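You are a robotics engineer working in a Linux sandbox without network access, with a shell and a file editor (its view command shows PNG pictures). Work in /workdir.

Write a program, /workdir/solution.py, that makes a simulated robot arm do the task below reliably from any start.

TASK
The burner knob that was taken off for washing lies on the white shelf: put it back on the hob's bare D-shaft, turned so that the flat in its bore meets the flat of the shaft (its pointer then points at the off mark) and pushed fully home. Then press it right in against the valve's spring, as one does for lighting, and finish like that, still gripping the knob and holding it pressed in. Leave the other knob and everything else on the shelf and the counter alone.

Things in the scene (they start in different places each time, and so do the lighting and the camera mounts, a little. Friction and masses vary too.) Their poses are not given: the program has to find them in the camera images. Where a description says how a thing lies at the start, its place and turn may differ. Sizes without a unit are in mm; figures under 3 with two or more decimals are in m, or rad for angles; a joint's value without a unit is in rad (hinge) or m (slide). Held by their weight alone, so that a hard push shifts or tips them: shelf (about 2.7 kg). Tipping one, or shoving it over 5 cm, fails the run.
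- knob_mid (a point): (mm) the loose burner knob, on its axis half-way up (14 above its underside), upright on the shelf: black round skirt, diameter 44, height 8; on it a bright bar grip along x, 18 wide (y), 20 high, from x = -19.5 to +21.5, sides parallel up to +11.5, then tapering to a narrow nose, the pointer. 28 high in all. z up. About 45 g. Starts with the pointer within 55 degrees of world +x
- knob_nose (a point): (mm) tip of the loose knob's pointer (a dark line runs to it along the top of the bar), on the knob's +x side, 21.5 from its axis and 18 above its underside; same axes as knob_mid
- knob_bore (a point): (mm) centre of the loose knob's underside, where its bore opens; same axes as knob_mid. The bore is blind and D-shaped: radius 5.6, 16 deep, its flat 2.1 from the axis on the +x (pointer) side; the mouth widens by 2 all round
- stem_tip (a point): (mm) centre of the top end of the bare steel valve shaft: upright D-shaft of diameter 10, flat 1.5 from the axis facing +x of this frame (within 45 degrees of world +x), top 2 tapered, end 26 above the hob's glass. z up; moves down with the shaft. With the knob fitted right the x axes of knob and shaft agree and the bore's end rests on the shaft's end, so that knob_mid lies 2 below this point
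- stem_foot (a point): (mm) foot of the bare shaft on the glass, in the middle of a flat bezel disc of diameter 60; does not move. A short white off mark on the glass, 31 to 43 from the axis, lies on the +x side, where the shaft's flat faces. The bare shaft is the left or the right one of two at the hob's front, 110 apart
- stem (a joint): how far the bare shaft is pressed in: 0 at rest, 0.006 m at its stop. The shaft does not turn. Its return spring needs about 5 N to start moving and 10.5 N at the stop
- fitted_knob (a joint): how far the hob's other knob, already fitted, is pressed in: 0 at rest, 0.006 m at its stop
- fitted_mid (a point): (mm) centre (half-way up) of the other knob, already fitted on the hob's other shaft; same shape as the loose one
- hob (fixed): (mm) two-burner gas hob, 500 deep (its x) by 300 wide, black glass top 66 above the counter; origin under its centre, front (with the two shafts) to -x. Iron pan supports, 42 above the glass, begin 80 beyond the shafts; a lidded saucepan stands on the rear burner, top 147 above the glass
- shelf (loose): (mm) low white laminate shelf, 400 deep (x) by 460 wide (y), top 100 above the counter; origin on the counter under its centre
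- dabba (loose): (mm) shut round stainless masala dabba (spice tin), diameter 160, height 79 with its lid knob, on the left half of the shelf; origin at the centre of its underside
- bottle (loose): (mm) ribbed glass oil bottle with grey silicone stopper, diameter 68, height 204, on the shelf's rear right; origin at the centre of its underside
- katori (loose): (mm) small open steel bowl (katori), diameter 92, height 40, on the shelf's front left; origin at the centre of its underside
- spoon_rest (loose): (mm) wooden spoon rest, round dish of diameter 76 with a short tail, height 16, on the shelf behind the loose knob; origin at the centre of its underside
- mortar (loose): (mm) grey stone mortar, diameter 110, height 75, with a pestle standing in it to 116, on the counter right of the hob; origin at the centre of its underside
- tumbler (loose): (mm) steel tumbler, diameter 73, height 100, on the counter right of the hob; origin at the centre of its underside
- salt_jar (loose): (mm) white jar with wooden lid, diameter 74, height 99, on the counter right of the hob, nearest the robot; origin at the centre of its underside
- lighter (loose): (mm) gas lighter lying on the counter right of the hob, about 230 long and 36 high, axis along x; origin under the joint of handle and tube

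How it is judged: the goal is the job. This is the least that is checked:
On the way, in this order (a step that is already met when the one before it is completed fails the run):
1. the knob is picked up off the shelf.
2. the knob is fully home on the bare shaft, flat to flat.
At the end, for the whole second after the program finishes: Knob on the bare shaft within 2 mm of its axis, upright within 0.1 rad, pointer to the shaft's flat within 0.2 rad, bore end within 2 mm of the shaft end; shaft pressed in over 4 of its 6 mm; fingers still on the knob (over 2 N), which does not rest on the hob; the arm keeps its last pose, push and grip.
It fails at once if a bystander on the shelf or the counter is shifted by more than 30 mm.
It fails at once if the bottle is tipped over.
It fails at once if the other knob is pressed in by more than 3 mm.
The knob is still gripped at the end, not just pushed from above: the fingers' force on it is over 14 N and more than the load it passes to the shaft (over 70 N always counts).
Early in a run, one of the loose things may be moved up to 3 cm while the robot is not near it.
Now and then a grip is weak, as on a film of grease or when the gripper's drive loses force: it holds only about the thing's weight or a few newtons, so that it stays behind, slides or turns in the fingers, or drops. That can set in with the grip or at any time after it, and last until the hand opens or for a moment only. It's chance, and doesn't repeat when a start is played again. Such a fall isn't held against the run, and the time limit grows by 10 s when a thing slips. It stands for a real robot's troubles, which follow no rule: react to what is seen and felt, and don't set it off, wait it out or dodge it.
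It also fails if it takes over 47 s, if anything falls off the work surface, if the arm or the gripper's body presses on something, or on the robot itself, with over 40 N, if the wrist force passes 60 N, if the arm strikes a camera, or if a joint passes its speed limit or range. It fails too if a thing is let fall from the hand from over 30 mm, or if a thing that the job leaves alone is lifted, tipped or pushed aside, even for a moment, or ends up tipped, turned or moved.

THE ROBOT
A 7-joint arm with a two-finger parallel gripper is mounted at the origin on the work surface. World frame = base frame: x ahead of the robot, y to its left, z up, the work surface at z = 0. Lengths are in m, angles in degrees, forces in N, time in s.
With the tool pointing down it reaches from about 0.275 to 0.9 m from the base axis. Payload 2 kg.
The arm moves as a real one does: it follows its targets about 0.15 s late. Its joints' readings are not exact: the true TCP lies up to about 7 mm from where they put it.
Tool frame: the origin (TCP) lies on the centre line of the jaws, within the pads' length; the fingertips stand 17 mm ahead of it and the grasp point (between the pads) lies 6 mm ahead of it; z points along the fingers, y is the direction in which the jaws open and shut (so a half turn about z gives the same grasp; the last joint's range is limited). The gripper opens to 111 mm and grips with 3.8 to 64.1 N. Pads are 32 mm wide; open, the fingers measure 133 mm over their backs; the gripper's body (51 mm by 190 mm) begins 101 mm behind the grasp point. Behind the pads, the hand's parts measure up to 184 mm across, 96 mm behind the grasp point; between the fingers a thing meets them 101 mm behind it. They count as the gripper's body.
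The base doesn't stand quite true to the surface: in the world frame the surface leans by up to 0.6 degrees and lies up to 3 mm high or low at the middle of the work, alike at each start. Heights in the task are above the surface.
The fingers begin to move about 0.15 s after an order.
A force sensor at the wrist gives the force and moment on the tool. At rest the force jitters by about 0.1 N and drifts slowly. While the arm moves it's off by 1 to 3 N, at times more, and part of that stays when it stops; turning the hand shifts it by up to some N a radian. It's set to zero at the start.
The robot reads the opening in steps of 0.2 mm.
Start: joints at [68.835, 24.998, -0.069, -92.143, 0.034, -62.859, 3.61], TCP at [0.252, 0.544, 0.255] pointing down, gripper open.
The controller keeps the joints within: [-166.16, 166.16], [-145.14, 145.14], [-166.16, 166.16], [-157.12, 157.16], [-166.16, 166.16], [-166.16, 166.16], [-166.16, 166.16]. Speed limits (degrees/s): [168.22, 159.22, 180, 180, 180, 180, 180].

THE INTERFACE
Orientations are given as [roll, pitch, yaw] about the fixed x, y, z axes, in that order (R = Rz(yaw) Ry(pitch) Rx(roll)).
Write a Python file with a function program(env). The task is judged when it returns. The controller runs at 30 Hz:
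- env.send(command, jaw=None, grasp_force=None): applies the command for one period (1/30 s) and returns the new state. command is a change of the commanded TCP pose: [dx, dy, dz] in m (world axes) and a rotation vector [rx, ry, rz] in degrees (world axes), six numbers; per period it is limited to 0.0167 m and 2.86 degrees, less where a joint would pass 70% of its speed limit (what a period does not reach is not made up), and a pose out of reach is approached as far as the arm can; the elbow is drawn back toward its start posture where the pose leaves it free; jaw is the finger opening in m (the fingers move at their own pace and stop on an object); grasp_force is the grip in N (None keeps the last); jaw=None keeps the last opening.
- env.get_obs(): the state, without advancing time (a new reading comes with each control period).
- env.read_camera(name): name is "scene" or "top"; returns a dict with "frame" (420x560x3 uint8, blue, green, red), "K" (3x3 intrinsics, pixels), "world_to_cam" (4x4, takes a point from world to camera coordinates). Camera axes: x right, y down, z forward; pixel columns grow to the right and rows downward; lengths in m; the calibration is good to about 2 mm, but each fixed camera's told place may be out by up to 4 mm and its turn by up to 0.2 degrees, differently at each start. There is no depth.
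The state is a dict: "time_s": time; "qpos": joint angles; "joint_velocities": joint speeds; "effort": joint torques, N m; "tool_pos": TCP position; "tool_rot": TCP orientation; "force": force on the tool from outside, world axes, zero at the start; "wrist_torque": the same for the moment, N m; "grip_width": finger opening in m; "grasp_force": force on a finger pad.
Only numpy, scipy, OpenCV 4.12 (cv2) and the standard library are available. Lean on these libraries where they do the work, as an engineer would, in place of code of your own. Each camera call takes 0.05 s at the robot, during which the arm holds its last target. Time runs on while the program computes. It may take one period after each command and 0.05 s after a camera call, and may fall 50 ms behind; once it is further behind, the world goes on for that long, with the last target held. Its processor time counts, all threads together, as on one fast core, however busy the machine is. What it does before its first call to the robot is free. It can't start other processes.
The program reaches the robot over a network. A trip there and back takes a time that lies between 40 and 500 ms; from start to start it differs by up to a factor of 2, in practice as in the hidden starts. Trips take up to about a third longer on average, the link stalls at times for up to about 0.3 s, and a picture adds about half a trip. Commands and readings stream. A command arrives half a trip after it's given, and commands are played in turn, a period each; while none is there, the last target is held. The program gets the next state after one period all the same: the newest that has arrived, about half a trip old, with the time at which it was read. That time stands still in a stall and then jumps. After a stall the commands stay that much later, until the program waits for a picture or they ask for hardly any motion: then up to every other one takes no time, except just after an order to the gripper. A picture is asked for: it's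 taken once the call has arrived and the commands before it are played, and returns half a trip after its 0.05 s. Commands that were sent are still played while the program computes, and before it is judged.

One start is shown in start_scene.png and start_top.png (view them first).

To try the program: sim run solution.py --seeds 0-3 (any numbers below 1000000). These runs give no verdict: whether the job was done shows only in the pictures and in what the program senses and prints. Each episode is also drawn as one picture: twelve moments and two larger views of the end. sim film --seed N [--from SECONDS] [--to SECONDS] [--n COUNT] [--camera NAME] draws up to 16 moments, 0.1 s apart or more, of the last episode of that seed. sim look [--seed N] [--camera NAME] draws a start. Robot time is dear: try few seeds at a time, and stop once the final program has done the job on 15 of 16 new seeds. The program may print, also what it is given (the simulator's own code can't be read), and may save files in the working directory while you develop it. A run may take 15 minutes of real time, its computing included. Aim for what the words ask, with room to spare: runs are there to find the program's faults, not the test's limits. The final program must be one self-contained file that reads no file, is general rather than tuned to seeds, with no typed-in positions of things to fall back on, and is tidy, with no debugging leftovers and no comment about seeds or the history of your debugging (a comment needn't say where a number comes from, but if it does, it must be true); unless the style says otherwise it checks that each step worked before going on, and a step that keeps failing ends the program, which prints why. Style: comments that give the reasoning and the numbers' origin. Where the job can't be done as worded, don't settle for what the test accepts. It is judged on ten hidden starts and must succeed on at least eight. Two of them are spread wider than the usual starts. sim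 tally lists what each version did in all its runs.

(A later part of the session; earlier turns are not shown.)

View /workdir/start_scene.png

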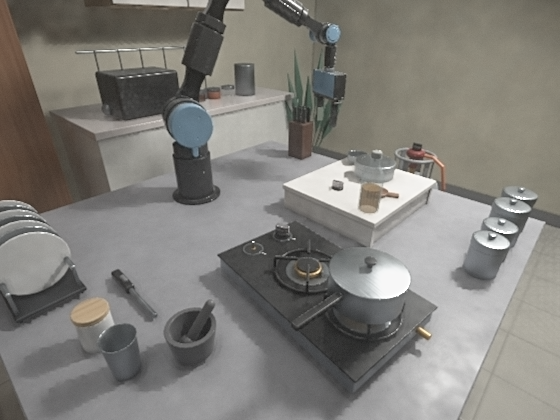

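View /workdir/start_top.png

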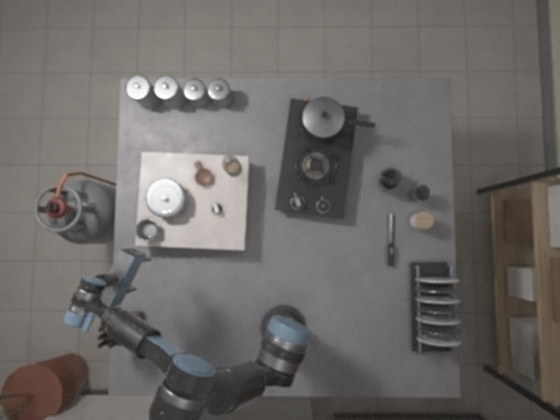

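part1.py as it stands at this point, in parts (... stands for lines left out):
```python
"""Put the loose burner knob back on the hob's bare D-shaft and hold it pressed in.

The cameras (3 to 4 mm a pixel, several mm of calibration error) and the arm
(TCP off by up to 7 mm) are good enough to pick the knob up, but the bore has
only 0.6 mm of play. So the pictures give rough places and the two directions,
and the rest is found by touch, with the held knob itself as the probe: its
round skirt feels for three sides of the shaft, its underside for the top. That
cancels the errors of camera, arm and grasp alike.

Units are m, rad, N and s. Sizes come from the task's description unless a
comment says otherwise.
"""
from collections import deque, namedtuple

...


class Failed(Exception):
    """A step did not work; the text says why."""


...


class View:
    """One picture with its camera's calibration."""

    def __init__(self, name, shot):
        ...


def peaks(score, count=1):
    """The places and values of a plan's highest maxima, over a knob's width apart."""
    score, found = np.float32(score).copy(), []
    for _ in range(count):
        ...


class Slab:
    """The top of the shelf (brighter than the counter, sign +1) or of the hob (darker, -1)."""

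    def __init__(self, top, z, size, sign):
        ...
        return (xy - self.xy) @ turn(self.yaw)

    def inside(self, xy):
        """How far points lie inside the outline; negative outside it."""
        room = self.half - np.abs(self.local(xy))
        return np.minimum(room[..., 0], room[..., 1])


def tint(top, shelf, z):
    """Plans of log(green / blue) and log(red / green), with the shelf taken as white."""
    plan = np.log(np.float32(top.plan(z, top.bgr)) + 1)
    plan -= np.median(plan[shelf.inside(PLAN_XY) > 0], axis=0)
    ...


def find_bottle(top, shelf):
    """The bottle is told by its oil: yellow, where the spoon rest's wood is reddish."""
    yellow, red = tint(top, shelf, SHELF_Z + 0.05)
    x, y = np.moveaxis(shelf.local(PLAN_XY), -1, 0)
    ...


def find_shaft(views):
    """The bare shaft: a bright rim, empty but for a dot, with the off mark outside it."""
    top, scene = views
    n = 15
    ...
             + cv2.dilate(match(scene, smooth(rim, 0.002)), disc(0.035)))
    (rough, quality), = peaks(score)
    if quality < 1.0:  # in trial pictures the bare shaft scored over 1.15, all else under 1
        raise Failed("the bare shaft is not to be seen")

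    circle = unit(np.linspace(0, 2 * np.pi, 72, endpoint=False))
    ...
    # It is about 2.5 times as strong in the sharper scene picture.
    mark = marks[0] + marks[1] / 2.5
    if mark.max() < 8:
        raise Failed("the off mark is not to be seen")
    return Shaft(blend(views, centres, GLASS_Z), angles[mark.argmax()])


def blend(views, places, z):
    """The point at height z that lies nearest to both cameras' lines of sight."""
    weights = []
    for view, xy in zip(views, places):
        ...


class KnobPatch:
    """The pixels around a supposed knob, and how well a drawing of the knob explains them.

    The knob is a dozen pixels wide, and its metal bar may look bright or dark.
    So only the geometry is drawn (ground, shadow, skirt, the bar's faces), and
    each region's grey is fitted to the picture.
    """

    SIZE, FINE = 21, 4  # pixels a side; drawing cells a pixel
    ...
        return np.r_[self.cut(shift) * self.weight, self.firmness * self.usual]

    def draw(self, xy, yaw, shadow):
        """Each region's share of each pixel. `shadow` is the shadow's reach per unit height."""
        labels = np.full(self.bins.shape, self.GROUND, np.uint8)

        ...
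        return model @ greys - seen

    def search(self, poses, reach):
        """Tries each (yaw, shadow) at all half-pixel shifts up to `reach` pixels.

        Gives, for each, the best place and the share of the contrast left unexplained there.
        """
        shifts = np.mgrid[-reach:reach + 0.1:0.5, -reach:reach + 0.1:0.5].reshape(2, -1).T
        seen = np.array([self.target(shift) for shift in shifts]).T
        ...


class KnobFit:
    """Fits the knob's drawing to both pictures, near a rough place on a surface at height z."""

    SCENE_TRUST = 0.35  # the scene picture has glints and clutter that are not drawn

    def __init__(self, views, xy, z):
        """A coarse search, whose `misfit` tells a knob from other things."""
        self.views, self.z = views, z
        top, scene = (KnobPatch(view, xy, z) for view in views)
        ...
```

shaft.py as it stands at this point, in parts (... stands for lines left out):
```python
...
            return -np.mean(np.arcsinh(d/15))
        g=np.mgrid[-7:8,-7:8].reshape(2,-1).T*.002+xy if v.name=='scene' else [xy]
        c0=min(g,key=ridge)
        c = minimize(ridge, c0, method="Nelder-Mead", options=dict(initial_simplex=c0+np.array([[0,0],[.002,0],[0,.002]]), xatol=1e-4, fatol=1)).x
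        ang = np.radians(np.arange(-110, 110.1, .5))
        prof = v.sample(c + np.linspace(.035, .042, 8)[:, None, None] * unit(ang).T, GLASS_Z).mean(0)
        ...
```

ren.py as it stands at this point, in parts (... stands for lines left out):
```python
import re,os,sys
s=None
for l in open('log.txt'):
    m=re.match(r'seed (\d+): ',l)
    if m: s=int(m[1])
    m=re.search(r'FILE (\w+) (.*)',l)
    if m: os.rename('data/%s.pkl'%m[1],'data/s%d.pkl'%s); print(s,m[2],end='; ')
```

```bash
cd /workdir; cat > solution.py <<'E'
"""Put the loose burner knob back on the hob's bare D-shaft and hold it pressed in.

The cameras (3 to 4 mm a pixel, several mm of calibration error) and the arm
(TCP off by up to 7 mm) are good enough to pick the knob up, but the bore has
only 0.6 mm of play. So the pictures give rough places and the two directions,
and the rest is found by touch, with the held knob itself as the probe: its
round skirt feels for three sides of the shaft, its underside for the top. That
cancels the errors of camera, arm and grasp alike.

Units are m, rad, N and s. Sizes come from the task's description unless a
comment says otherwise.
"""
from collections import deque, namedtuple

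import cv2
import numpy as np
from scipy.ndimage import gaussian_filter1d, map_coordinates, uniform_filter1d
from scipy.optimize import least_squares, minimize

cv2.setNumThreads(1)  # the processor time of all threads is charged

SHELF_Z, SHELF_SIZE = 0.100, (0.400, 0.460)
GLASS_Z, HOB_SIZE = 0.066, (0.500, 0.300)
SKIRT_R, SKIRT_H, KNOB_H, BAR_W = 0.022, 0.008, 0.028, 0.018
SHAFT_R, SHAFT_H, SHAFT_SPACING = 0.005, 0.026, 0.110
BORE_DEPTH, VALVE_TRAVEL = 0.016, 0.006
BOTTLE_R = 0.034
FINGERTIP = 0.017  # ahead of the TCP
PAD_W, FINGER_T = 0.032, 0.011  # a finger's thickness is (133 - 111) / 2 mm
BODY_HALF = np.array([0.0255, 0.095])  # the gripper's body, along tool x and y

# z is the height of what the knob stands on, yaw its pointer's direction.
Knob = namedtuple("Knob", "xy z yaw")
Shaft = namedtuple("Shaft", "xy yaw")


class Failed(Exception):
    """A step did not work; the text says why."""


class Lost(Failed):
    """The knob is not in the hand, nor where it was thought to be."""


class Slipped(Failed):
    """The knob may still be in the hand, but the grip can't be trusted."""


class Blocked(Slipped):
    """The knob stopped short of home on the shaft."""


def unit(angle):
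    return np.stack([np.cos(angle), np.sin(angle)], axis=-1)


def turn(angle):
    return np.array([unit(angle), unit(angle + np.pi / 2)]).T


def wrap(angle):
    return (angle + np.pi) % (2 * np.pi) - np.pi


def at_height(xy, z):
    xy = np.asarray(xy)
    return np.concatenate([xy, np.full(xy.shape[:-1] + (1,), z)], axis=-1)


# --------------------------------------------------------------------- vision

# Pictures are searched as plans: resampled onto a level plane at a known
# height, where things have their true size. The plan covers the counter ahead
# of the robot; rows run along x and columns along y.
CELL = 0.0025
PLAN_ORIGIN, PLAN_SHAPE = np.array([0.15, -0.50]), (400, 512)
PLAN_XY = PLAN_ORIGIN + CELL * np.moveaxis(np.indices(PLAN_SHAPE), 0, -1)


class View:
    """One picture with its camera's calibration."""

    def __init__(self, name, shot):
        self.name, self.shot, self.bgr = name, shot, shot["frame"]
        self.gray = np.float32(cv2.cvtColor(self.bgr, cv2.COLOR_BGR2GRAY))
        self.matrix = shot["K"] @ shot["world_to_cam"][:3]
        self.eye = np.linalg.inv(shot["world_to_cam"])[:3, 3]

    def project(self, points):
        h = np.asarray(points) @ self.matrix[:, :3].T + self.matrix[:, 3]
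        return h[..., :2] / h[..., 2:]

    def plan(self, z, image=None):
        x0, y0 = PLAN_ORIGIN
        cell_to_world = np.array([[0, CELL, x0], [CELL, 0, y0], [0, 0, z], [0, 0, 1]])
        return cv2.warpPerspective(
            self.gray if image is None else image, self.matrix @ cell_to_world,
            PLAN_SHAPE[::-1], flags=cv2.INTER_LINEAR | cv2.WARP_INVERSE_MAP,
            borderMode=cv2.BORDER_REPLICATE)

    def sample(self, xy, z):
        uv = self.project(at_height(xy, z))
        return map_coordinates(self.gray, [uv[..., 1], uv[..., 0]], order=1, mode="nearest")

    def without(self, earlier):
        """This picture with the details of an earlier one wiped out: what is new stays."""
        view = View(self.name, self.shot)
        view.gray += cv2.GaussianBlur(earlier.gray, (0, 0), 8) - earlier.gray
        return view

    def same_at(self, earlier, point):
        """Whether the thing at a point has stayed within a pixel of its earlier place."""
        centre = tuple(np.round(self.project(point)))
        match = cv2.matchTemplate(cv2.getRectSubPix(self.gray, (19, 19), centre),
                                  cv2.getRectSubPix(earlier.gray, (13, 13), centre),
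                                  cv2.TM_CCOEFF_NORMED)
        return match[2:5, 2:5].max() >= max(match.max(), 0.7)


def smooth(plan, sigma):
    return cv2.GaussianBlur(np.float32(plan), (0, 0), sigma / CELL)


def disc(diameter):
    n = int(diameter / CELL) | 1
    return cv2.getStructuringElement(cv2.MORPH_ELLIPSE, (n, n))


def peaks(score, count=1):
    """The places and values of a plan's highest maxima, over a knob's width apart."""
    score, found = np.float32(score).copy(), []
    for _ in range(count):
        low, high, _, (col, row) = cv2.minMaxLoc(score)
        found.append((PLAN_XY[row, col], high))
        cv2.circle(score, (col, row), int(2 * SKIRT_R / CELL), low, -1)
    return found


def blend(views, places, z):
    """The point at height z that lies nearest to both cameras' lines of sight."""
    weights = []
    for view, xy in zip(views, places):
        ray = at_height(xy, z) - view.eye
        weights.append(np.eye(2) - np.outer(ray[:2], ray[:2]) / (ray @ ray))
    return np.linalg.solve(sum(weights), sum(w @ xy for w, xy in zip(weights, places)))


class Slab:
    """The top of the shelf (brighter than the counter, sign +1) or of the hob (darker, -1)."""

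    def __init__(self, top, z, size, sign, allowed):
        """Compares a band inside the outline with one outside, at each turn and allowed centre."""
        self.half = np.array(size) / 2
        step, band = 4, 0.02  # a plan of 1 cm cells will do
        plan = sign * np.log(smooth(top.plan(z), CELL * step / 2)[::step, ::step] + 10)
        plan = np.maximum(plan, np.median(plan))  # or the shelf's strong edge would draw the hob
        n = int((np.linalg.norm(self.half) + band) / (CELL * step))
        grid = np.moveaxis(np.mgrid[-n:n + 1, -n:n + 1], 0, -1) * CELL * step
        best = -np.inf
        for yaw in np.radians(np.arange(-45, 46, 3)):
            depth = np.min(self.half - np.abs(grid @ turn(yaw)), axis=-1) / band
            kernel = np.where(np.abs(depth) < 1, np.sin(np.pi * depth), 0)
            kernel -= np.abs(kernel) * kernel.sum() / np.abs(kernel).sum()
            contrast = cv2.filter2D(plan, -1, np.float32(kernel))
            _, score, _, (col, row) = cv2.minMaxLoc(contrast, np.uint8(allowed[::step, ::step]))
            if score > best:
                best, self.xy, self.yaw = score, PLAN_XY[row * step, col * step], yaw

    def local(self, xy):
        return (xy - self.xy) @ turn(self.yaw)

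    def inside(self, xy):
        """How far points lie inside the outline; negative outside it."""
        room = self.half - np.abs(self.local(xy))
        return np.minimum(room[..., 0], room[..., 1])


def find_shelf(top):
    return Slab(top, SHELF_Z, SHELF_SIZE, 1, np.ones(PLAN_SHAPE))


def find_hob(top, shaft):
    """The shafts are at the hob's front: 0.2 ahead of its centre, as seen in the pictures."""
    offset = PLAN_XY - shaft.xy
    beyond = (offset[..., 0] > 0.15) & (np.linalg.norm(offset, axis=-1) < 0.25)
    return Slab(top, GLASS_Z, HOB_SIZE, -1, beyond)


def tint(top, shelf, z):
    """Plans of log(green / blue) and log(red / green), with the shelf taken as white."""
    plan = np.log(np.float32(top.plan(z, top.bgr)) + 1)
    plan -= np.median(plan[shelf.inside(PLAN_XY) > 0], axis=0)
    return plan[..., 1] - plan[..., 0], plan[..., 2] - plan[..., 1]


def find_bottle(top, shelf):
    """The bottle is told by its oil: yellow, where the spoon rest's wood is reddish."""
    yellow, red = tint(top, shelf, SHELF_Z + 0.05)
    x, y = np.moveaxis(shelf.local(PLAN_XY), -1, 0)
    rear_right = (x > 0) & (y < -shelf.half[1] / 2) & (shelf.inside(PLAN_XY) > 0)
    return peaks(np.where(rear_right, smooth(yellow - 0.4 * red, 0.012), -1))[0][0]


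# The middle of the bright rim of the 60 mm bezel. Its height is the one at
# which the two cameras agreed on the off mark's direction in trial pictures.
RIM_R, RIM_Z = 0.0285, GLASS_Z + 0.0013


def find_shaft(views):
    """The bare shaft: a bright rim, empty but for a dot, with the off mark outside it."""
    top, scene = views
    n = 15
    radius = np.hypot(*np.mgrid[-n:n + 1, -n:n + 1]) * CELL
    rim = np.abs(radius - RIM_R) < 0.002

    def match(view, template):
        return np.pad(cv2.matchTemplate(view.plan(RIM_Z), template, cv2.TM_CCOEFF_NORMED), n)

    # The two cameras disagree by up to some 17 mm; the dilation allows for it.
    score = (match(top, smooth(rim + 2.0 * (radius < SHAFT_R), 0.003))
             + cv2.dilate(match(scene, smooth(rim, 0.002)), disc(0.040)))
    (rough, quality), = peaks(score)
    if quality < 0.9:  # of 2; in trial pictures the bare shaft always scored over 1
        raise Failed("the bare shaft is not to be seen")

    circle = unit(np.linspace(0, 2 * np.pi, 72, endpoint=False))
    angles = np.radians(np.arange(-80, 80.1, 0.5))
    centres, marks = [], []
    for view, reach in zip(views, (1, 9)):
        def dimness(xy):
            on, inner, outer = (view.sample(xy + (RIM_R + d) * circle, RIM_Z)
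                                for d in (0, -0.008, 0.008))
            return -np.mean(np.arcsinh((on - (inner + outer) / 2) / 15))  # arcsinh tames glints

        grid = np.mgrid[-reach:reach + 1, -reach:reach + 1].reshape(2, -1).T
        start = min(rough + CELL * grid, key=dimness)
        simplex = start + CELL * np.eye(3, 2, -1)
        xy = minimize(dimness, start, method="Nelder-Mead",
                      options=dict(initial_simplex=simplex, xatol=1e-4, fatol=1)).x
        # The mark runs from 31 to 43 mm; its inner end is lost in the rim's blur.
        rays = xy + np.linspace(0.035, 0.042, 8)[:, None, None] * unit(angles)
        profile = view.sample(rays, GLASS_Z).mean(axis=0)
        centres.append(xy)
        marks.append(gaussian_filter1d(profile, 6) - gaussian_filter1d(profile, 30))

    # Either camera can miss the thin mark, so their evidence is added up. It is
    # about 2.5 times as strong in the sharper scene picture; noise gives 1 or 2.
    mark = marks[0] + marks[1] / 2.5
    if mark.max() < 4:
        raise Failed("the off mark is not to be seen")
    return Shaft(blend(views, centres, RIM_Z), angles[mark.argmax()])


class KnobPatch:
    """The pixels around a supposed knob, and how well a drawing of the knob explains them.

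    The knob is a dozen pixels wide, and the looks of its metal bar change with the
    light. So only the geometry is drawn (ground, shadow, skirt, the bar's faces), and
    each region's grey is fitted to the picture.
    """

    SIZE, FINE = 21, 4  # pixels a side; drawing cells a pixel
    BLUR = {"top": 1.1, "scene": 0.55}  # in pixels; what fitted trial pictures best
    BAR = np.array([[-19.5, -9], [11.5, -9], [21.5, -2], [21.5, 2], [11.5, 9], [-19.5, 9]]) / 1000
    SKIRT = SKIRT_R * unit(np.linspace(0, 2 * np.pi, 20, endpoint=False))
    GROUND, SHADOW, SKIRT_SIDE, SKIRT_TOP, SKIRT_SHADE, BAR_TOP, BAR_SIDE = range(7)
    REGIONS = BAR_SIDE + len(BAR)

    def __init__(self, view, xy, z, white):
        """`white` is the least grey that a white surface would have at this place."""
        self.view, self.xy, self.z, n = view, xy, z, self.SIZE
        self.corner = np.round(view.project([*xy, z + KNOB_H / 2])) - n // 2
        coarse = np.arange(n * self.FINE) // self.FINE
        self.bins = (coarse[:, None] * n + coarse) * self.REGIONS
        self.slope = np.mgrid[-1:1:n * 1j, -1:1:n * 1j].reshape(2, -1).T  # for uneven light
        self.weight = np.clip(2.8 * (1.05 - np.hypot(*self.slope.T)), 0, 1)
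        # The knob's greys are drawn toward their usual shares of white (means over trial
        # pictures), less firmly in the scene picture, where they vary more.
        ground = np.percentile(self.cut(0), 70)
        self.white = max(white, ground)
        shares = np.array([0.22, 0.42, 0.28, 0.96] + [0.6] * len(self.BAR))
        self.usual = np.r_[ground, 0.75 * ground, self.white * shares, 0, 0]
        self.firmness = np.array([0.01, 1, 2.5, 2.5, 2.5, 1.2] + [0.6] * len(self.BAR) + [0.1, 0.1])
        if view.name == "scene":
            self.firmness /= 2
        self.seen = self.target(0)

    def cut(self, shift):
        centre = self.corner + self.SIZE // 2 + shift
        return cv2.getRectSubPix(self.view.gray, (self.SIZE,) * 2, tuple(centre)).ravel()

    def target(self, shift):
        return np.r_[self.cut(shift) * self.weight, self.firmness * self.usual]

    def draw(self, xy, yaw, shadow):
        """Each region's share of each pixel. `shadow` is the shadow's reach per unit height."""
        labels = np.full(self.bins.shape, self.GROUND, np.uint8)

        def fill(region, *outlines):
            points = np.vstack([at_height(outline, self.z + h) for outline, h in outlines])
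            cells = (self.view.project(points) - self.corner + 0.5) * self.FINE - 0.5
            hull = cv2.convexHull(np.int32(np.round(cells * 16)))
            cv2.fillConvexPoly(labels, hull, region, shift=4)

        skirt, bar = self.SKIRT + xy, self.BAR @ turn(yaw).T + xy
        fill(self.SHADOW, (skirt, 0), (skirt + shadow * SKIRT_H, 0))
        fill(self.SHADOW, (bar, 0), (bar + shadow * KNOB_H, 0))
        fill(self.SKIRT_SIDE, (skirt, 0), (skirt, SKIRT_H))
        fill(self.SKIRT_TOP, (skirt, SKIRT_H))
        unshaded = labels.copy()
        fill(self.SKIRT_SHADE, (bar, SKIRT_H), (bar + shadow * (KNOB_H - SKIRT_H), SKIRT_H))
        np.copyto(labels, unshaded, where=unshaded != self.SKIRT_TOP)
        for k, edge in enumerate(zip(np.roll(bar, 1, axis=0), bar)):
            along, to_eye = edge[1] - edge[0], self.view.eye[:2] - edge[0]
            if along[1] * to_eye[0] > along[0] * to_eye[1]:  # the face looks at the camera
                fill(self.BAR_SIDE + k, (edge, SKIRT_H), (edge, KNOB_H))
        fill(self.BAR_TOP, (bar, KNOB_H))
        n = self.SIZE
        share = np.bincount((self.bins + labels).ravel(), minlength=n * n * self.REGIONS)
        share = share.reshape(n, n, -1) / self.FINE ** 2
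        return cv2.GaussianBlur(share, (0, 0), self.BLUR[self.view.name]).reshape(n * n, -1)

    def residual(self, xy, yaw, shadow, seen=None):
        seen = self.seen if seen is None else seen
        share = self.draw(xy, yaw, shadow)
        model = np.vstack([np.c_[share, share[:, :1] * self.slope] * self.weight[:, None],
                           np.diag(self.firmness)])
        greys = np.linalg.solve(model.T @ model, model.T @ seen)
        if self.view.name == "top":  # from above the bar is never dark, but the skirt beside it is
            greys[self.BAR_TOP] = np.maximum(greys[self.BAR_TOP], 0.8 * self.white)
        return model @ greys - seen

    def search(self, poses, reach):
        """Tries each (yaw, shadow) at all half-pixel shifts up to `reach` pixels.

        Gives, for each, the best place and the share of the contrast left unexplained there.
        """
        shifts = np.mgrid[-reach:reach + 0.1:0.5, -reach:reach + 0.1:0.5].reshape(2, -1).T
        seen = np.array([self.target(shift) for shift in shifts]).T
        bare = np.c_[np.ones(len(self.slope)), self.slope] * self.weight[:, None]
        contrast = np.linalg.lstsq(bare, seen[:len(bare)], rcond=None)[1] + 1
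        here, *beside = self.view.project(at_height(self.xy + CELL * np.eye(3, 2, -1), self.z))
        pixel_to_world = CELL * np.linalg.inv(np.array(beside) - here)
        found = []
        for yaw, shadow in poses:
            left = np.sum(self.residual(self.xy, yaw, shadow, seen) ** 2, axis=0) / contrast
            found.append((self.xy + shifts[left.argmin()] @ pixel_to_world, left.min()))
        return found


class KnobFit:
    """Fits the knob's drawing to both pictures, near a rough place on a surface at height z."""

    SCENE_TRUST = 0.35  # the scene picture has glints and clutter that are not drawn

    def __init__(self, views, xy, z, white=0):
        """A coarse search, whose `misfit` tells a knob from other things."""
        self.views, self.z, self.white = views, z, white
        shadows = 1.2 * unit(np.arange(8) * np.pi / 4)
        poses = [(yaw, shadow) for yaw in np.arange(-4, 4) * np.pi / 8 for shadow in shadows]
        found = KnobPatch(views[0], xy, z, white).search(poses, 4)
        starts = []
        for k in np.argsort([left for _, left in found])[:6]:
            top_xy, top_left = found[k]
            (scene_xy, scene_left), = KnobPatch(views[1], top_xy, z, white).search([poses[k]], 3)
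            starts.append((top_left + scene_left / 2, np.hstack([top_xy, scene_xy, *poses[k]])))
        self.misfit, self.start = min(starts, key=lambda start: start[0])

    def refine(self, likely_yaw):
        """Gives the knob, and whether it is in doubt which end is its pointer.

        The unknowns are a place for each camera, the yaw and the shadow's reach.
        """
        top, scene = (KnobPatch(view, xy, self.z, self.white)
                      for view, xy in zip(self.views, (self.start[0:2], self.start[2:4])))
        step = np.array([0.001] * 4 + [0.06] + [0.1] * 2)  # each a fraction of a pixel

        def solve(start):
            def residual(q):
                p = start + q * step
                return np.r_[top.residual(p[0:2], p[4], p[5:]),
                             scene.residual(p[2:4], p[4], p[5:]) * self.SCENE_TRUST]

            def jacobian(q):  # in long steps, as the drawing changes by whole cells
                return np.array([residual(q + d) - residual(q - d) for d in np.eye(7) / 2]).T

            fit = least_squares(residual, np.zeros(7), jacobian, max_nfev=8, ftol=0.005, x_scale=2)
            p = start + fit.x * step
            # The nose is faint: it told the ends apart in five of six trial pictures. So
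            # it decides only if the bar lies nearly across the likely direction.
            return np.log(fit.cost) - 0.5 * np.cos(p[4] - likely_yaw), p

        one = solve(self.start)
        other = solve(one[1] + np.pi * np.eye(7)[4])
        _, p = min(one, other, key=lambda fit: fit[0])
        knob = Knob(blend(self.views, (p[0:2], p[2:4]), self.z), self.z, wrap(p[4]))
        return knob, abs(one[0] - other[0]) < 0.4


def find_knob_on_shelf(views, shelf, likely_yaw):
    """Tries the places that are dark, knob-sized and colourless in both pictures."""
    on_shelf = shelf.inside(PLAN_XY) > 0.008
    dark = []
    for view, z in zip(views, (SHELF_Z + SKIRT_H, SHELF_Z + SKIRT_H / 2)):
        plan = view.plan(z)
        plan = np.where(on_shelf, plan, np.median(plan[on_shelf]))
        # Closing wipes out whatever is narrower than the disc, and no more.
        ground = cv2.morphologyEx(plan, cv2.MORPH_CLOSE, disc(0.055))
        dark.append(smooth(1 - plan / (ground + 1), 0.010))
    colourless = smooth(sum(tint(views[0], shelf, SHELF_Z)), 0.008) < 0.12
    spots = peaks(dark[0] * cv2.dilate(dark[1], disc(0.040)) * colourless, 3)
    fits = [(KnobFit(views, xy, SHELF_Z), score) for xy, score in spots if score > spots[0][1] / 2]
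    best, _ = min(fits, key=lambda fit: fit[0].misfit / fit[1])
    if best.misfit > 0.8:  # the knob's was 0.1 to 0.55 in trial pictures
        raise Lost("the knob is not to be seen on the shelf")
    return best.refine(likely_yaw)


def find_fallen_knob(views, first_views, shelf, hob, near, likely_yaw):
    """Tries the knob-sized changes since the first pictures, within 15 cm of a place."""
    top = views[0]
    change = top.plan(GLASS_Z) - first_views[0].plan(GLASS_Z)
    detail = smooth(np.abs(change - smooth(change, 0.015)), 0.008)  # soft shadows have none
    detail *= np.linalg.norm(PLAN_XY - near, axis=-1) < 0.15
    white = 0.7 * np.median(top.plan(SHELF_Z)[shelf.inside(PLAN_XY) > 0])
    wiped = [view.without(first) for view, first in zip(views, first_views)]
    spots, fits = peaks(detail, 4), []
    for xy, score in spots:
        if score < spots[0][1] / 3:
            break

        def on(z):  # where the same line of sight meets a knob standing at height z
            eye = top.eye
            return eye[:2] + (xy - eye[:2]) * (eye[2] - z - KNOB_H / 2) / (eye[2] - GLASS_Z)

        if shelf.inside(on(SHELF_Z)) > 0:
            fits.append(KnobFit(views, on(SHELF_Z), SHELF_Z))
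        else:
            z = GLASS_Z if hob.inside(on(GLASS_Z)) > 0 else 0.0
            fits.append(KnobFit(wiped, on(z), z, white))
    best = min(fits, key=lambda fit: fit.misfit)
    if best.misfit > 0.8:
        raise Lost("no upright knob is to be seen where it fell")
    return best.refine(likely_yaw)


# ------------------------------------------------------------------------ arm

PERIOD = 1 / 30
UP, DOWN = np.array([0, 0, 1.0]), np.array([0, 0, -1.0])
TURN_RATE = np.radians(65)  # leaves the last joint room to undo the base's swing as well
SENSOR_ARM = 0.24  # from the wrist sensor to the held skirt: moment over force in a trial
GRIP_FORCE, LIGHT_FORCE = 55.0, 10.0


class Arm:
    """Moves the hand, always pointing down, and watches the grip at every step."""

    def __init__(self, env):
        self.env = env
        self.state = env.get_obs()
        self.recent = deque([self.state], maxlen=4)
        # Commands are changes of pose, so the commanded pose is tracked here.
        self.target = np.array(self.state["tool_pos"], float)
        self.yaw = np.radians(self.state["tool_rot"][2])
        self.held_width = None  # the opening when the knob was gripped; None for an empty hand
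        self.mind_force = False

    @property
    def at(self):
        return np.array(self.state["tool_pos"])

    def mean(self, key):
        return np.mean([state[key] for state in self.recent], axis=0)

    def step(self, shift=(0, 0, 0), spin=0.0, jaw=None, force=None):
        self.target = self.target + shift
        self.yaw += spin
        self.state = self.env.send([*shift, 0, 0, np.degrees(spin)], jaw=jaw, grasp_force=force)
        self.recent.append(self.state)
        if self.held_width is None:
            return
        if self.state["grip_width"] < self.held_width / 2:
            raise Lost("the knob has left the fingers")
        if self.mind_force and self.mean("grasp_force") < GRIP_FORCE / 3:
            raise Slipped("the grip has lost its force")

    def wait(self, seconds, until=lambda: False):
        """Holds still until the condition is met, or the time is up; says if it was met."""
        for _ in range(round(seconds / PERIOD)):
            self.step()
            if until():
                return True
        return False

    def settle(self, within=0.001):
        self.wait(1.2, lambda: all(np.linalg.norm(state["tool_pos"] - self.target) < within
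                                   for state in self.recent))

    def path(self, points, yaw, speed, ramp):
        """Rows of x, y, z, yaw, one a period: an even pace, with ramps that also round corners."""
        points = np.vstack([self.target, points])
        length = np.r_[0, np.cumsum(np.linalg.norm(np.diff(points, axis=0), axis=1) + 1e-9)]
        steps = int(max(length[-1] / speed, abs(yaw - self.yaw) / TURN_RATE) / PERIOD) + 2
        along = np.linspace(0, length[-1], steps)
        rows = np.column_stack([np.interp(along, length, axis) for axis in points.T]
                               + [np.linspace(self.yaw, yaw, steps)])
        half = round(ramp / PERIOD / 2)
        rows = np.pad(rows, ((half, half), (0, 0)), mode="edge")
        return uniform_filter1d(rows, 2 * half + 1, axis=0, mode="nearest")[1:]

    def follow(self, path):
        for *point, yaw in path:
            self.step(point - self.target, yaw - self.yaw)

    def move(self, *points, yaw=None, speed=0.12, ramp=0.2):
        self.follow(self.path(points, self.yaw if yaw is None else yaw, speed, ramp))

    def travel(self, *points, yaw=None):
        self.move(*points, yaw=yaw, speed=0.3, ramp=0.4)

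    def rise_to(self, z):
        if self.target[2] < z:
            self.move([*self.target[:2], z], speed=0.2)

    def gauge(self, direction):
        """Zeroes a gauge of the force that opposes motion in a direction, down or level.

        The force reading wanders by some N between moves, hence the zeroing. A level
        force is read from its moment, which showed a tenth of the noise.
        """
        if direction[2]:
            key, axis = "force", -direction
        else:
            key, axis = "wrist_torque", np.cross(UP, direction) / SENSOR_ARM
        zero = self.mean(key)
        return lambda: (self.state[key] - zero) @ axis

    def touch(self, direction, distance, lead, felt):
        """Advances until felt() and gives the TCP there, or None after the whole distance.

        The target never runs more than `lead` ahead of the last reported place. That
        bounds the force however late the link is: the arm gave 6 to 14 N a mm of lead
        downward and 2 to 4 N a mm sideways in trials. It also sets the pace, at one
        lead in about 0.3 s.
        """
        end = self.target @ direction + distance
        for _ in range(round((1.0 + distance / lead) / PERIOD)):
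            if felt():
                contact = self.at
                self.retreat(direction)
                return contact
            if self.at @ direction > end - 0.001:
                break
            room = min(self.at @ direction + lead, end) - self.target @ direction
            self.step(direction * np.clip(room, 0, lead / 8))
        return None

    def retreat(self, direction):
        """Gives up the target's lead at once, before the controller builds up force."""
        self.step(direction * min((self.at - self.target) @ direction, 0))

    def set_jaw(self, opening, force=LIGHT_FORCE):
        self.held_width = None
        self.step(jaw=opening, force=force)

    def wait_for_jaw(self, opening):
        return self.wait(1.2, lambda: abs(self.state["grip_width"] - opening) < 0.0015)

    def grip(self, least, most):
        """Closes the hand, and checks that the knob is in it by the opening that is left."""
        self.set_jaw(0.0, GRIP_FORCE)
        self.wait(1.2, lambda: self.mean("grasp_force") > 0.8 * GRIP_FORCE)
        width = self.state["grip_width"]
        if not least < width < most:
            raise Lost(f"the fingers closed to {1000 * width:.1f} mm, which is not the knob")
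        self.held_width, self.mind_force = width, True


# ------------------------------------------------------------------------ job

TRAVEL_Z = 0.235  # here the gripper's body is above the bottle, the fingers above the dabba
CARRY_Z = SHELF_Z + 0.025  # the knob's underside: over spoon rest, other knob and pan supports
BAR_OPENING, ENDS_OPENING = 0.050, 0.066  # over 12 mm a side for errors of camera and arm
TOUCH_R = SKIRT_R + SHAFT_R  # between the axes when the skirt touches the shaft's round side


def gap(xy, yaw, half, centre, radius):
    """From a rectangle with the given centre, yaw and half sizes to a circle."""
    outside = np.maximum(np.abs((centre - xy) @ turn(yaw)) - half, 0)
    return np.linalg.norm(outside) - radius


def reachable_yaw(xy, yaw):
    """Keeps the last joint in range. The closing jaws turn the knob by the little that is cut."""
    bearing = np.arctan2(xy[1], xy[0])
    return bearing + np.clip(wrap(yaw - bearing), -np.radians(155), np.radians(155))


class Job:
    """The hand's x axis is kept along the knob's pointer, except in `pull_clear`."""

    def __init__(self, env):
        self.env, self.arm = env, Arm(env)
        self.first_views = self.views = self.look()
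        top = self.views[0]
        self.shaft = find_shaft(self.views)
        self.shelf = find_shelf(top)
        self.bottle = find_bottle(top, self.shelf)
        self.hob = None  # only needed after a mishap
        self.knob, self.pointer_in_doubt = find_knob_on_shelf(self.views, self.shelf, 0.0)
        self.knob_home = self.knob.xy
        self.lifted = False
        self.hang = None  # the reported TCP's height above the held knob's underside

    def look(self):
        return [View(name, self.env.read_camera(name)) for name in ("top", "scene")]

    def run(self):
        trouble, regrips = None, 0
        for _ in range(6):
            try:
                if isinstance(trouble, Slipped):
                    self.set_down(self.arm.yaw, 0.018)  # it may hang that much lower by now
                    regrips += 1
                    if isinstance(trouble, Blocked) and self.pointer_in_doubt:
                        self.knob = self.knob._replace(yaw=self.knob.yaw + np.pi)
                        self.pointer_in_doubt = False
                # A knob just set down lies between the fingers, and needs a look
                # only if gripping it afresh has not helped before.
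                if trouble is None:
                    self.reach_seen_knob()
                elif isinstance(trouble, Lost) or regrips > 1:
                    self.look_again()
                    self.reach_seen_knob()
                else:
                    self.reach_known_knob()
                self.grasp()
                self.fit(*self.feel_for_shaft())
                return
            except (Lost, Slipped) as why:
                print(f"At {self.arm.state['time_s']:.1f} s: {why}.")
                trouble = why
        raise Failed(f"six tries did not do it; in the last, {trouble}")

    # --- getting hold of the knob

    def find_hob(self):
        self.hob = self.hob or find_hob(self.first_views[0], self.shaft)
        return self.hob

    def outward(self):
        """The direction across the hob that leads from the bare shaft away from the other one."""
        hob = self.find_hob()
        return unit(hob.yaw + np.pi / 2) * np.sign(hob.local(self.shaft.xy)[1])

    def look_again(self):
        """Takes the empty hand out of both cameras' way and finds the knob anew."""
        arm = self.arm
        if arm.held_width is not None:  # it fell, not far from where the hand now is
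            self.knob = self.knob._replace(xy=arm.at[:2], yaw=arm.yaw)
        arm.set_jaw(BAR_OPENING)
        arm.rise_to(TRAVEL_Z)
        arm.travel([*(self.knob.xy + [-0.17, 0.10]), TRAVEL_Z], yaw=0.0)
        arm.settle(0.02)
        self.views = self.look()
        if self.lifted:
            found = find_fallen_knob(self.views, self.first_views, self.shelf, self.find_hob(),
                                     self.knob.xy, self.knob.yaw)
        else:  # the knob, the bottle or the whole shelf may have been moved
            self.shelf = find_shelf(self.views[0])
            self.bottle = find_bottle(self.views[0], self.shelf)
            found = find_knob_on_shelf(self.views, self.shelf, self.knob.yaw)
            self.knob_home = found[0].xy
        self.knob, self.pointer_in_doubt = found

    def room(self, yaw, opening):
        """What the hand, around the knob at this yaw, leaves free to the things nearby."""
        xy = self.knob.xy
        gaps = [gap(xy, yaw, BODY_HALF, self.bottle, BOTTLE_R)]
        if self.knob.z == GLASS_Z:
            fingers = np.array([PAD_W / 2, opening / 2 + FINGER_T])
            other = self.shaft.xy - SHAFT_SPACING * self.outward()
            gaps += [gap(xy, yaw, fingers, self.shaft.xy, SHAFT_R),
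                     gap(xy, yaw, fingers, other, SKIRT_R)]
        return min(gaps)

    def reach_seen_knob(self):
        """Brings the open fingers down around the bar of a knob that was found in the pictures."""
        arm, knob = self.arm, self.knob
        along, across = knob.yaw, knob.yaw - np.copysign(np.pi / 2, knob.yaw)
        room = self.room(along, BAR_OPENING)
        cramped = room < min(0.015, self.room(across, ENDS_OPENING))
        arm.set_jaw(ENDS_OPENING if cramped else BAR_OPENING)
        arm.travel([*knob.xy, TRAVEL_Z], yaw=reachable_yaw(knob.xy, across if cramped else along))
        arm.move([*knob.xy, knob.z + 0.10], speed=0.2)

        # Things may be moved while the hand is far off, so the place is checked from
        # close by. The scene camera still sees in under the hand.
        if self.views is self.first_views:
            scene = View("scene", self.env.read_camera("scene"))
            watched = [[*knob.xy, knob.z + KNOB_H / 2]]
            if room < 0.05:
                watched.append([*self.bottle, SHELF_Z + 0.05])
            if not all(scene.same_at(self.views[1], point) for point in watched):
                raise Lost("the shelf does not look as it did at the start")
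        if self.lifted:  # a fallen knob may lean, or lie against something
            self.lower_fingers(KNOB_H + 0.012, warily=True)
        else:
            self.lower_fingers(SKIRT_H + 0.009)
        if cramped:
            self.pull_clear()
            self.reach_known_knob()

    def lower_fingers(self, height, warily=False):
        """Lowers the fingertips to 9 mm above the skirt; by feel from `height`, if warily.

        With the height off by 7 mm either way, they are then still beside the bar.
        """
        arm, knob = self.arm, self.knob
        arm.move([*knob.xy, knob.z + height + FINGERTIP], speed=0.15)
        arm.settle(0.003)
        if warily:
            push = arm.gauge(DOWN)
            if arm.touch(DOWN, height - SKIRT_H - 0.009, 0.004, lambda: push() > 4) is not None:
                raise Lost("the fingers came down on something")

    def reach_known_knob(self):
        """Brings the fingers around the bar of the knob that the hand has just set down."""
        arm, knob = self.arm, self.knob
        yaw = reachable_yaw(knob.xy, knob.yaw)
        if abs(yaw - arm.yaw) > 0.1:
            arm.rise_to(arm.target[2] + KNOB_H + 0.005)
            arm.set_jaw(BAR_OPENING)
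            arm.move(arm.target, yaw=yaw)
        self.lower_fingers(SKIRT_H + 0.009)

    def pull_clear(self):
        """Takes a cramped knob by the bar's ends, with the hand turned across, to a free place."""
        arm, knob = self.arm, self.knob
        arm.grip(0.036, 0.047)  # the bar is 41 mm long, the skirt 44 mm across
        self.hang, self.lifted = arm.target[2] - knob.z, True
        self.set_down(knob.yaw, 0.006)

    def grasp(self):
        """Grips the bar with the fingertips seated on the skirt.

        That tells how high the knob hangs, and lets the press pass through the
        fingertips rather than rest on friction.
        """
        arm = self.arm
        loose = BAR_W + 0.004  # centres and aligns the knob, but leaves the fingers free to slide
        arm.set_jaw(loose)
        if not arm.wait_for_jaw(loose):
            raise Lost("the fingers met something wider than the bar")
        push = arm.gauge(DOWN)
        seat = arm.touch(DOWN, 0.019, 0.003, lambda: push() > 3)
        if seat is None:
            raise Lost("the fingertips found no skirt")
        arm.grip(BAR_W - 0.002, BAR_W + 0.002)
        self.hang, self.lifted = seat[2] - self.knob.z, True

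    def carry(self, xy, yaw, height=CARRY_Z):
        """Takes the knob over a place, swerving toward the robot as far as the bottle demands."""
        arm, z = self.arm, height + self.hang
        arm.rise_to(z)
        start = arm.target[:2]
        wanted = min(0.04, gap(start, arm.yaw, BODY_HALF, self.bottle, BOTTLE_R) - 0.002)
        best, best_room = None, -np.inf
        for swerve in np.arange(0, 0.17, 0.04):
            first = start - [swerve, 0]
            middle = (start + xy) / 2
            if swerve:
                middle[0] = min(middle[0], first[0])
            path = arm.path(at_height([first, middle, xy], z), yaw, 0.3, 0.4)
            room = min(gap(row[:2], row[3], BODY_HALF, self.bottle, BOTTLE_R) for row in path)
            if room > best_room:
                best, best_room = path, room
            if room > wanted:
                break
        arm.follow(best)

    def set_down(self, yaw, feel_from):
        """Stands the knob, pointing at `yaw`, on the nearer of two free places, and lets go.

        One is where it lay, moved forward until the hand can turn beside the bottle.
        The other is on the glass, just outside the bare shaft's bezel.
        """
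        arm = self.arm
        arm.mind_force = False
        on_shelf = self.knob_home
        while np.linalg.norm(on_shelf - self.bottle) < np.linalg.norm(BODY_HALF) + BOTTLE_R + 0.04:
            on_shelf = on_shelf - 0.01 * unit(self.shelf.yaw)
        places = [(on_shelf, SHELF_Z), (self.shaft.xy + 0.062 * self.outward(), GLASS_Z)]
        xy, z = min(places, key=lambda place: np.linalg.norm(place[0] - arm.target[:2]))
        self.carry(xy, arm.yaw)
        arm.move([*xy, z + feel_from + self.hang])
        arm.settle()
        push = arm.gauge(DOWN)
        landed = arm.touch(DOWN, feel_from + 0.008, 0.003, lambda: push() > 3)
        self.knob = Knob(xy, z, yaw)
        opening = arm.state["grip_width"] + 0.016
        arm.set_jaw(opening)
        arm.wait_for_jaw(opening)
        if landed is None:
            raise Lost("the knob met no surface when it was set down")

    # --- fitting it

    def feel_side(self, outward):
        """Touches the shaft with the skirt, coming from one side; gives the TCP's xy there."""
        arm, inward = self.arm, np.r_[-outward, 0]
        arm.settle(0.002)
        push = arm.gauge(inward)
        contact = arm.touch(inward, 0.032, 0.0045, lambda: push() > 1.2)
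        if contact is None:
            raise Slipped("the skirt did not meet the shaft")
        # The commands still on their way push on a little. A firm grip stops the
        # hand within about 1 mm; a weak one lets the knob slide.
        yielded = []
        arm.wait(0.25, lambda: yielded.append((arm.at - contact) @ inward))
        print("DBG yield", round(max(yielded) * 1000, 2))
        if max(yielded) > 0.002:
            raise Slipped("the knob gave way in the fingers")
        return contact[:2]

    def feel_for_shaft(self):
        """Gives the TCP's xy with the bore over the shaft, and its z with the knob on top of it."""
        arm, centre = self.arm, self.shaft.xy
        ahead, left = turn(self.shaft.yaw).T
        tip_z = GLASS_Z + SHAFT_H + self.hang
        z = tip_z - 0.007  # the skirt is then beside the shaft, below the taper of its end
        far, near = TOUCH_R + 0.015, TOUCH_R + 0.005  # before and after a touch has told where

        # Left, back and right are the shaft's round sides; its flat faces ahead.
        self.carry(centre + far * left, self.shaft.yaw)
        arm.move([*(centre + far * left), z])
        touches = [self.feel_side(left)]
        centre = touches[0] - TOUCH_R * left
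        arm.move(*at_height(centre + [far * left, far * (left - ahead), -far * ahead], z))
        touches.append(self.feel_side(-ahead))
        centre = touches[1] + TOUCH_R * ahead
        arm.move(*at_height(centre - [near * ahead, near * (ahead + left), near * left], z))
        touches.append(self.feel_side(-left))

        # Three touches fix a circle, and its radius checks them.
        *centre, radius = least_squares(
            lambda c: np.linalg.norm(touches - c[:2], axis=1) - c[2], [*centre, TOUCH_R]).x
        print("DBG circle", np.round((np.array(centre) - self.shaft.xy) @ turn(self.shaft.yaw) * 1000, 1), round(radius * 1000, 2))
        if abs(radius - TOUCH_R) > 0.0015:
            raise Slipped(f"the touches lie on a radius of {1000 * radius:.1f} mm, not 27")

        # The top is felt with the flat of the underside, between bore and rim. The
        # valve's spring cushions this touch.
        beside = centre - near * left
        arm.move([*beside, z], [*beside, tip_z + 0.006], [*(centre - 0.014 * left), tip_z + 0.006])
        arm.settle()
        push = arm.gauge(DOWN)
        top = arm.touch(DOWN, 0.012, 0.004, lambda: push() > 2.5)
        print("DBG top", None if top is None else round((top[2] - tip_z) * 1000, 1), round(self.hang * 1000, 1))
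        if top is None or top[2] > tip_z + 0.005:
            raise Slipped("the knob does not hang as it was gripped")
        return np.array(centre), top[2]

    def fit(self, centre, tip_z):
        """Slides the knob home, presses the valve to its stop and leaves the arm pressing."""
        arm = self.arm
        arm.move([*arm.target[:2], tip_z + 0.003], [*centre, tip_z + 0.003], speed=0.06)
        arm.settle(0.0007)
        push = arm.gauge(DOWN)
        home = arm.touch(DOWN, BORE_DEPTH + 0.006, 0.005, lambda: push() > 3)
        print("DBG home", None if home is None else round((tip_z - home[2]) * 1000, 1))
        for _ in range(3):
            try:
                return self.press(tip_z, push)
            except Blocked:
                raise
            except Slipped as why:  # the shaft holds the knob while the hand grips it afresh
                if arm.at[2] > tip_z - BORE_DEPTH / 2:
                    raise
                print(f"At {arm.state['time_s']:.1f} s: {why}; gripping again on the shaft.")
                self.regrip_on_shaft(tip_z)
        raise Failed("the grip keeps failing while the knob is pressed")

    def press(self, tip_z, push):
        arm = self.arm
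        # The spring gives 10.5 N at most, so 15 N means that something is at its stop.
        stop = arm.touch(DOWN, BORE_DEPTH + VALVE_TRAVEL + 0.003, 0.002, lambda: push() > 15)
        depth = tip_z - arm.at[2]
        if stop is None or abs(depth - BORE_DEPTH - VALVE_TRAVEL) > 0.0015:
            raise Blocked(f"the knob stopped {1000 * depth:.1f} mm down the shaft, not 22")
        # A little lead past the stop keeps the valve on it.
        arm.move([*arm.target[:2], stop[2] - 0.0004])
        arm.wait(0.6)
        if push() < 9:
            raise Slipped("the valve is not held in")
        print(f"Done at {arm.state['time_s']:.1f} s: the knob is {1000 * (tip_z - arm.at[2]):.1f} mm "
              f"down (16 of bore, 6 of valve), pressed with {push():.0f} N and "
              f"gripped with {arm.state['grasp_force']:.0f} N.")

    def regrip_on_shaft(self, tip_z):
        arm = self.arm
        opening = BAR_W + 0.010
        arm.set_jaw(opening)
        arm.move([*arm.target[:2], tip_z - BORE_DEPTH + 0.0003])
        arm.wait_for_jaw(opening)
        arm.settle()
        arm.grip(BAR_W - 0.002, BAR_W + 0.002)


def program(env):
    try:
        Job(env).run()
    except Failed as why:
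        print(f"Giving up: {why}.")
E
cat > wrap.py <<'E'

import pickle as _p
class _Env:
    def __init__(s,e): s.e=e; s.log=[]; s.pics=[]
    def get_obs(s): return s.e.get_obs()
    def send(s,c,jaw=None,grasp_force=None):
        import sys
        f=sys._getframe(1); names=[]
        while f: names.append(f.f_code.co_name); f=f.f_back
        o=s.e.send(c,jaw=jaw,grasp_force=grasp_force)
        s.log.append(('/'.join(names[:names.index('run')][::-1][:-1]),list(c),jaw,o)); return o
    def read_camera(s,n):
        r=s.e.read_camera(n); s.pics.append((n,len(s.log),r)); return r
_prog=program
def program(env):
    e=_Env(env)
    try: _prog(e)
    finally:
        n='%08x'%(int(abs(e.pics[0][2]['world_to_cam'][0,3])*1e12)%2**32)
        _p.dump((e.log,e.pics),open('logs/%s.pkl'%n,'wb')); print('FILE',n)
E
cat > go.sh <<'E'
#!/bin/bash
mkdir -p logs; cat solution.py wrap.py $2 > dev.py; sim run dev.py --seeds $1 > log.txt
python3 - <<'P'
import re,os
for l in open('log.txt'):
    m=re.match(r'seed (\d+): ',l)
    if m: s=int(m[1])
    m=re.search(r'FILE (\w+)',l)
    if m: os.rename('logs/%s.pkl'%m[1],'logs/s%d.pkl'%s)
    elif 'printed:' not in l and 'drawn' not in l: print(l.rstrip().replace("(forces smoothed over 0.04 s; joint_speed as a share of its limit)",""))
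P
E
chmod +x go.sh
cat > t7.py <<'E'
from solution import *
import pickle,time
for s in range(72):
    d=pickle.load(open('data/s%d.pkl'%s,'rb'))
    V=[View(c,d[c]) for c in ('top','scene')]
    t=time.process_time();S=find_shaft(V);sh=find_shelf(V[0]);b=find_bottle(V[0],sh);k,db=find_knob_on_shelf(V,sh,0);t=time.process_time()-t
    h=find_hob(V[0],S)
    print(s,h.local(S.xy).round(2),sh.local(k.xy).round(2),round(np.degrees(k.yaw)),int(db),round(1000*gap(k.xy,k.yaw,BODY_HALF,b,BOTTLE_R)),round(t,1),end='\n' if s%3==2 else ' | ')
E
OMP_NUM_THREADS=1 python3 t7.py; ./go.sh 0,2,3,44
```

```text
0 [-0.2   0.05] [-0.05 -0.11] -52 0 125 0.8 | 1 [-0.2   0.06] [-0.06 -0.12] 34 0 118 0.5 | 2 [-0.21  0.04] [-0.13 -0.01] 20 0 209 0.5
3 [-0.21  0.06] [ 0.01 -0.15] -86 1 18 0.7 | 4 [-0.2   0.06] [-0.05 -0.18] 41 0 127 0.6 | 5 [-0.2  -0.05] [-0.06 -0.18] 19 0 150 0.5
6 [-0.2  -0.05] [-0.12 -0.13] 0 0 184 0.8 | 7 [-0.2   0.07] [-0.08 -0.16] -24 0 135 0.6 | 8 [-0.21 -0.05] [-0.15 -0.02] 73 1 179 0.6
9 [-0.2  -0.05] [-0.13 -0.06] 20 0 196 0.5 | 10 [-0.21  0.06] [-0.08 -0.18] -66 0 94 1.1 | 11 [-0.2  -0.05] [-0.06 -0.07] 70 1 87 0.9
12 [-0.21  0.06] [-0.01 -0.05] 30 0 68 0.7 | 13 [-0.21  0.06] [-0.14 -0.06] -12 0 239 0.7 | 14 [-0.2  -0.06] [-0.12  0.01] 27 0 183 0.7
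15 [-0.2  -0.06] [-0.08 -0.03] -35 0 200 0.5 | 16 [-0.2   0.06] [-0.02 -0.11] 26 0 22 0.5 | 17 [-0.2  -0.06] [-0.   -0.16] -64 0 47 0.8
18 [-0.2  -0.04] [-0.07 -0.13] -8 0 134 0.6 | 19 [-0.21 -0.05] [-0.16  0.07] 14 0 288 0.7 | 20 [-0.2  -0.04] [-0.07 -0.16] -28 0 131 0.5
21 [-0.21 -0.05] [-0.12 -0.17] -22 0 148 0.5 | 22 [-0.21 -0.05] [-0.03 -0.17] -5 0 104 0.8 | 23 [-0.21  0.06] [-0.08 -0.2 ] -59 0 71 0.8
24 [-0.2   0.06] [-0.12 -0.18] 3 0 188 0.7 | 25 [-0.19  0.05] [-0.14 -0.1 ] 8 0 219 0.5 | 26 [-0.2  -0.05] [-0.09 -0.05] -39 0 181 0.6
27 [-0.2   0.05] [ 0.02 -0.15] -5 0 49 0.5 | 28 [-0.21  0.05] [-0.09 -0.03] -48 0 209 0.6 | 29 [-0.2   0.06] [-0.13 -0.13] 48 0 148 0.7
30 [-0.2  -0.04] [-0.1 -0. ] -43 0 208 0.7 | 31 [-0.21  0.04] [-0.1  -0.08] 71 1 133 0.9 | 32 [-0.2  -0.06] [-0.02 -0.17] 5 0 109 0.9
33 [-0.21  0.06] [-0.11 -0.1 ] 3 0 204 0.7 | 34 [-0.2  -0.05] [-0.16  0.01] 2 0 285 0.8 | 35 [-0.21 -0.05] [ 0.   -0.08] -18 0 70 0.8
36 [-0.2   0.05] [-0.01 -0.19] 20 0 62 0.5 | 37 [-0.21  0.05] [ 0.01 -0.06] 26 0 35 0.8 | 38 [-0.2  -0.05] [-0.14 -0.17] -10 0 198 0.6
39 [-0.2  -0.05] [-0.09 -0.07] 66 0 112 0.8 | 40 [-0.2  -0.06] [-0.15 -0.02] -44 0 260 0.8 | 41 [-0.2  -0.05] [-0.11 -0.16] -32 0 124 0.8
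42 [-0.2   0.06] [-0.16  0.  ] 16 0 202 0.8 | 43 [-0.2   0.05] [ 0.03 -0.13] 6 0 30 0.5 | 44 [-0.2   0.06] [ 0.04 -0.16] -70 0 -9 0.7
45 [-0.21 -0.05] [-0.16 -0.13] -63 0 205 0.6 | 46 [-0.2   0.06] [-0.08 -0.03] -14 0 197 0.5 | 47 [-0.2   0.06] [-0.05 -0.08] -2 0 147 0.7
48 [-0.21 -0.05] [-0.14 -0.07] -18 0 214 0.7 | 49 [-0.19  0.07] [-0.03 -0.13] -18 0 102 0.5 | 50 [-0.2   0.07] [-0.08 -0.09] -29 0 161 1.0
51 [-0.2  -0.06] [-0.04 -0.06] 2 0 123 1.1 | 52 [-0.21  0.06] [-0.07 -0.16] -16 0 113 0.5 | 53 [-0.21 -0.05] [ 0.03 -0.06] -26 0 93 0.6
54 [-0.21 -0.04] [-0.08 -0.04] 58 0 130 0.8 | 55 [-0.21 -0.04] [-0.17 -0.17] 3 0 238 0.9 | 56 [-0.2   0.05] [-0.16 -0.08] 12 0 249 0.9
57 [-0.2  -0.05] [-0.1  -0.18] -44 0 110 0.8 | 58 [-0.2  -0.05] [-0.1  -0.11] 11 0 191 0.9 | 59 [-0.21 -0.05] [-0.16 -0.01] -35 0 271 0.5
60 [-0.21  0.06] [-0.04 -0.09] -18 0 135 1.1 | 61 [-0.21 -0.06] [-0.14 -0.16] 64 1 169 1.1 | 62 [-0.2  -0.04] [-0.03 -0.15] 40 0 86 0.9
63 [-0.2   0.07] [-0.09 -0.18] -6 0 128 0.8 | 64 [-0.21 -0.06] [-0.08 -0.03] 36 0 113 0.5 | 65 [-0.21 -0.05] [-0.08 -0.15] 4 0 148 0.5
66 [-0.21 -0.05] [-0.06 -0.09] -17 0 150 0.5 | 67 [-0.21  0.05] [ 0.   -0.13] 32 0 54 0.6 | 68 [-0.21  0.06] [-0.16 -0.01] -7 0 264 0.5
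69 [-0.2   0.06] [-0.15 -0.15] -25 0 177 0.5 | 70 [-0.2   0.06] [-0.05 -0.04] -28 0 172 0.7 | 71 [-0.2  -0.05] [-0.12 -0.15] -3 0 198 0.7
seed 0: ran (25.27 s, 1.02 s of it while the program computed)
  peaks : {'wrist_N': 29.81, 'joint_speed': 0.46}
    DBG yield 0.47
    DBG yield 0.32
    DBG yield 0.35
    DBG circle [1.  2.2] 26.1
    DBG top -1.3 24.7
    DBG home 16.0
    Done at 23.8 s: the knob is 21.9 mm down (16 of bore, 6 of valve), pressed with 21 N and gripped with 59 N.
seed 2: ran (24.86 s, 0.73 s of it while the program computed)
  peaks : {'wrist_N': 35.33, 'joint_speed': 0.18}
    DBG yield 0.48
    DBG yield 0.39
    DBG yield 0.2
    DBG circle [-1.7  1.8] 25.98
    DBG top -1.4 25.3
    DBG home 16.1
    Done at 23.5 s: the knob is 22.2 mm down (16 of bore, 6 of valve), pressed with 22 N and gripped with 60 N.
seed 3: ran (39.76 s, 1.43 s of it while the program computed)
  peaks : {'wrist_N': 26.27, 'joint_speed': 0.48}
    At 4.3 s: the shelf does not look as it did at the start.
    DBG yield 0.47
    DBG yield 0.36
    DBG yield 0.4
    DBG circle [-3.   5.5] 26.14
    DBG top -0.4 24.4
    DBG home 15.9
    Done at 38.3 s: the knob is 22.1 mm down (16 of bore, 6 of valve), pressed with 23 N and gripped with 55 N.
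seed 44: ran (33.59 s, 0.79 s of it while the program computed)
  peaks : {'wrist_N': 28.16, 'joint_speed': 0.52}
    DBG yield 0.44
    DBG yield 0.3
    DBG yield 0.34
    DBG circle [-1.2  4.3] 26.01
    DBG top -0.7 24.6
    DBG home 16.0
    Done at 32.2 s: the knob is 22.1 mm down (16 of bore, 6 of valve), pressed with 23 N and gripped with 56 N.
4 run
```

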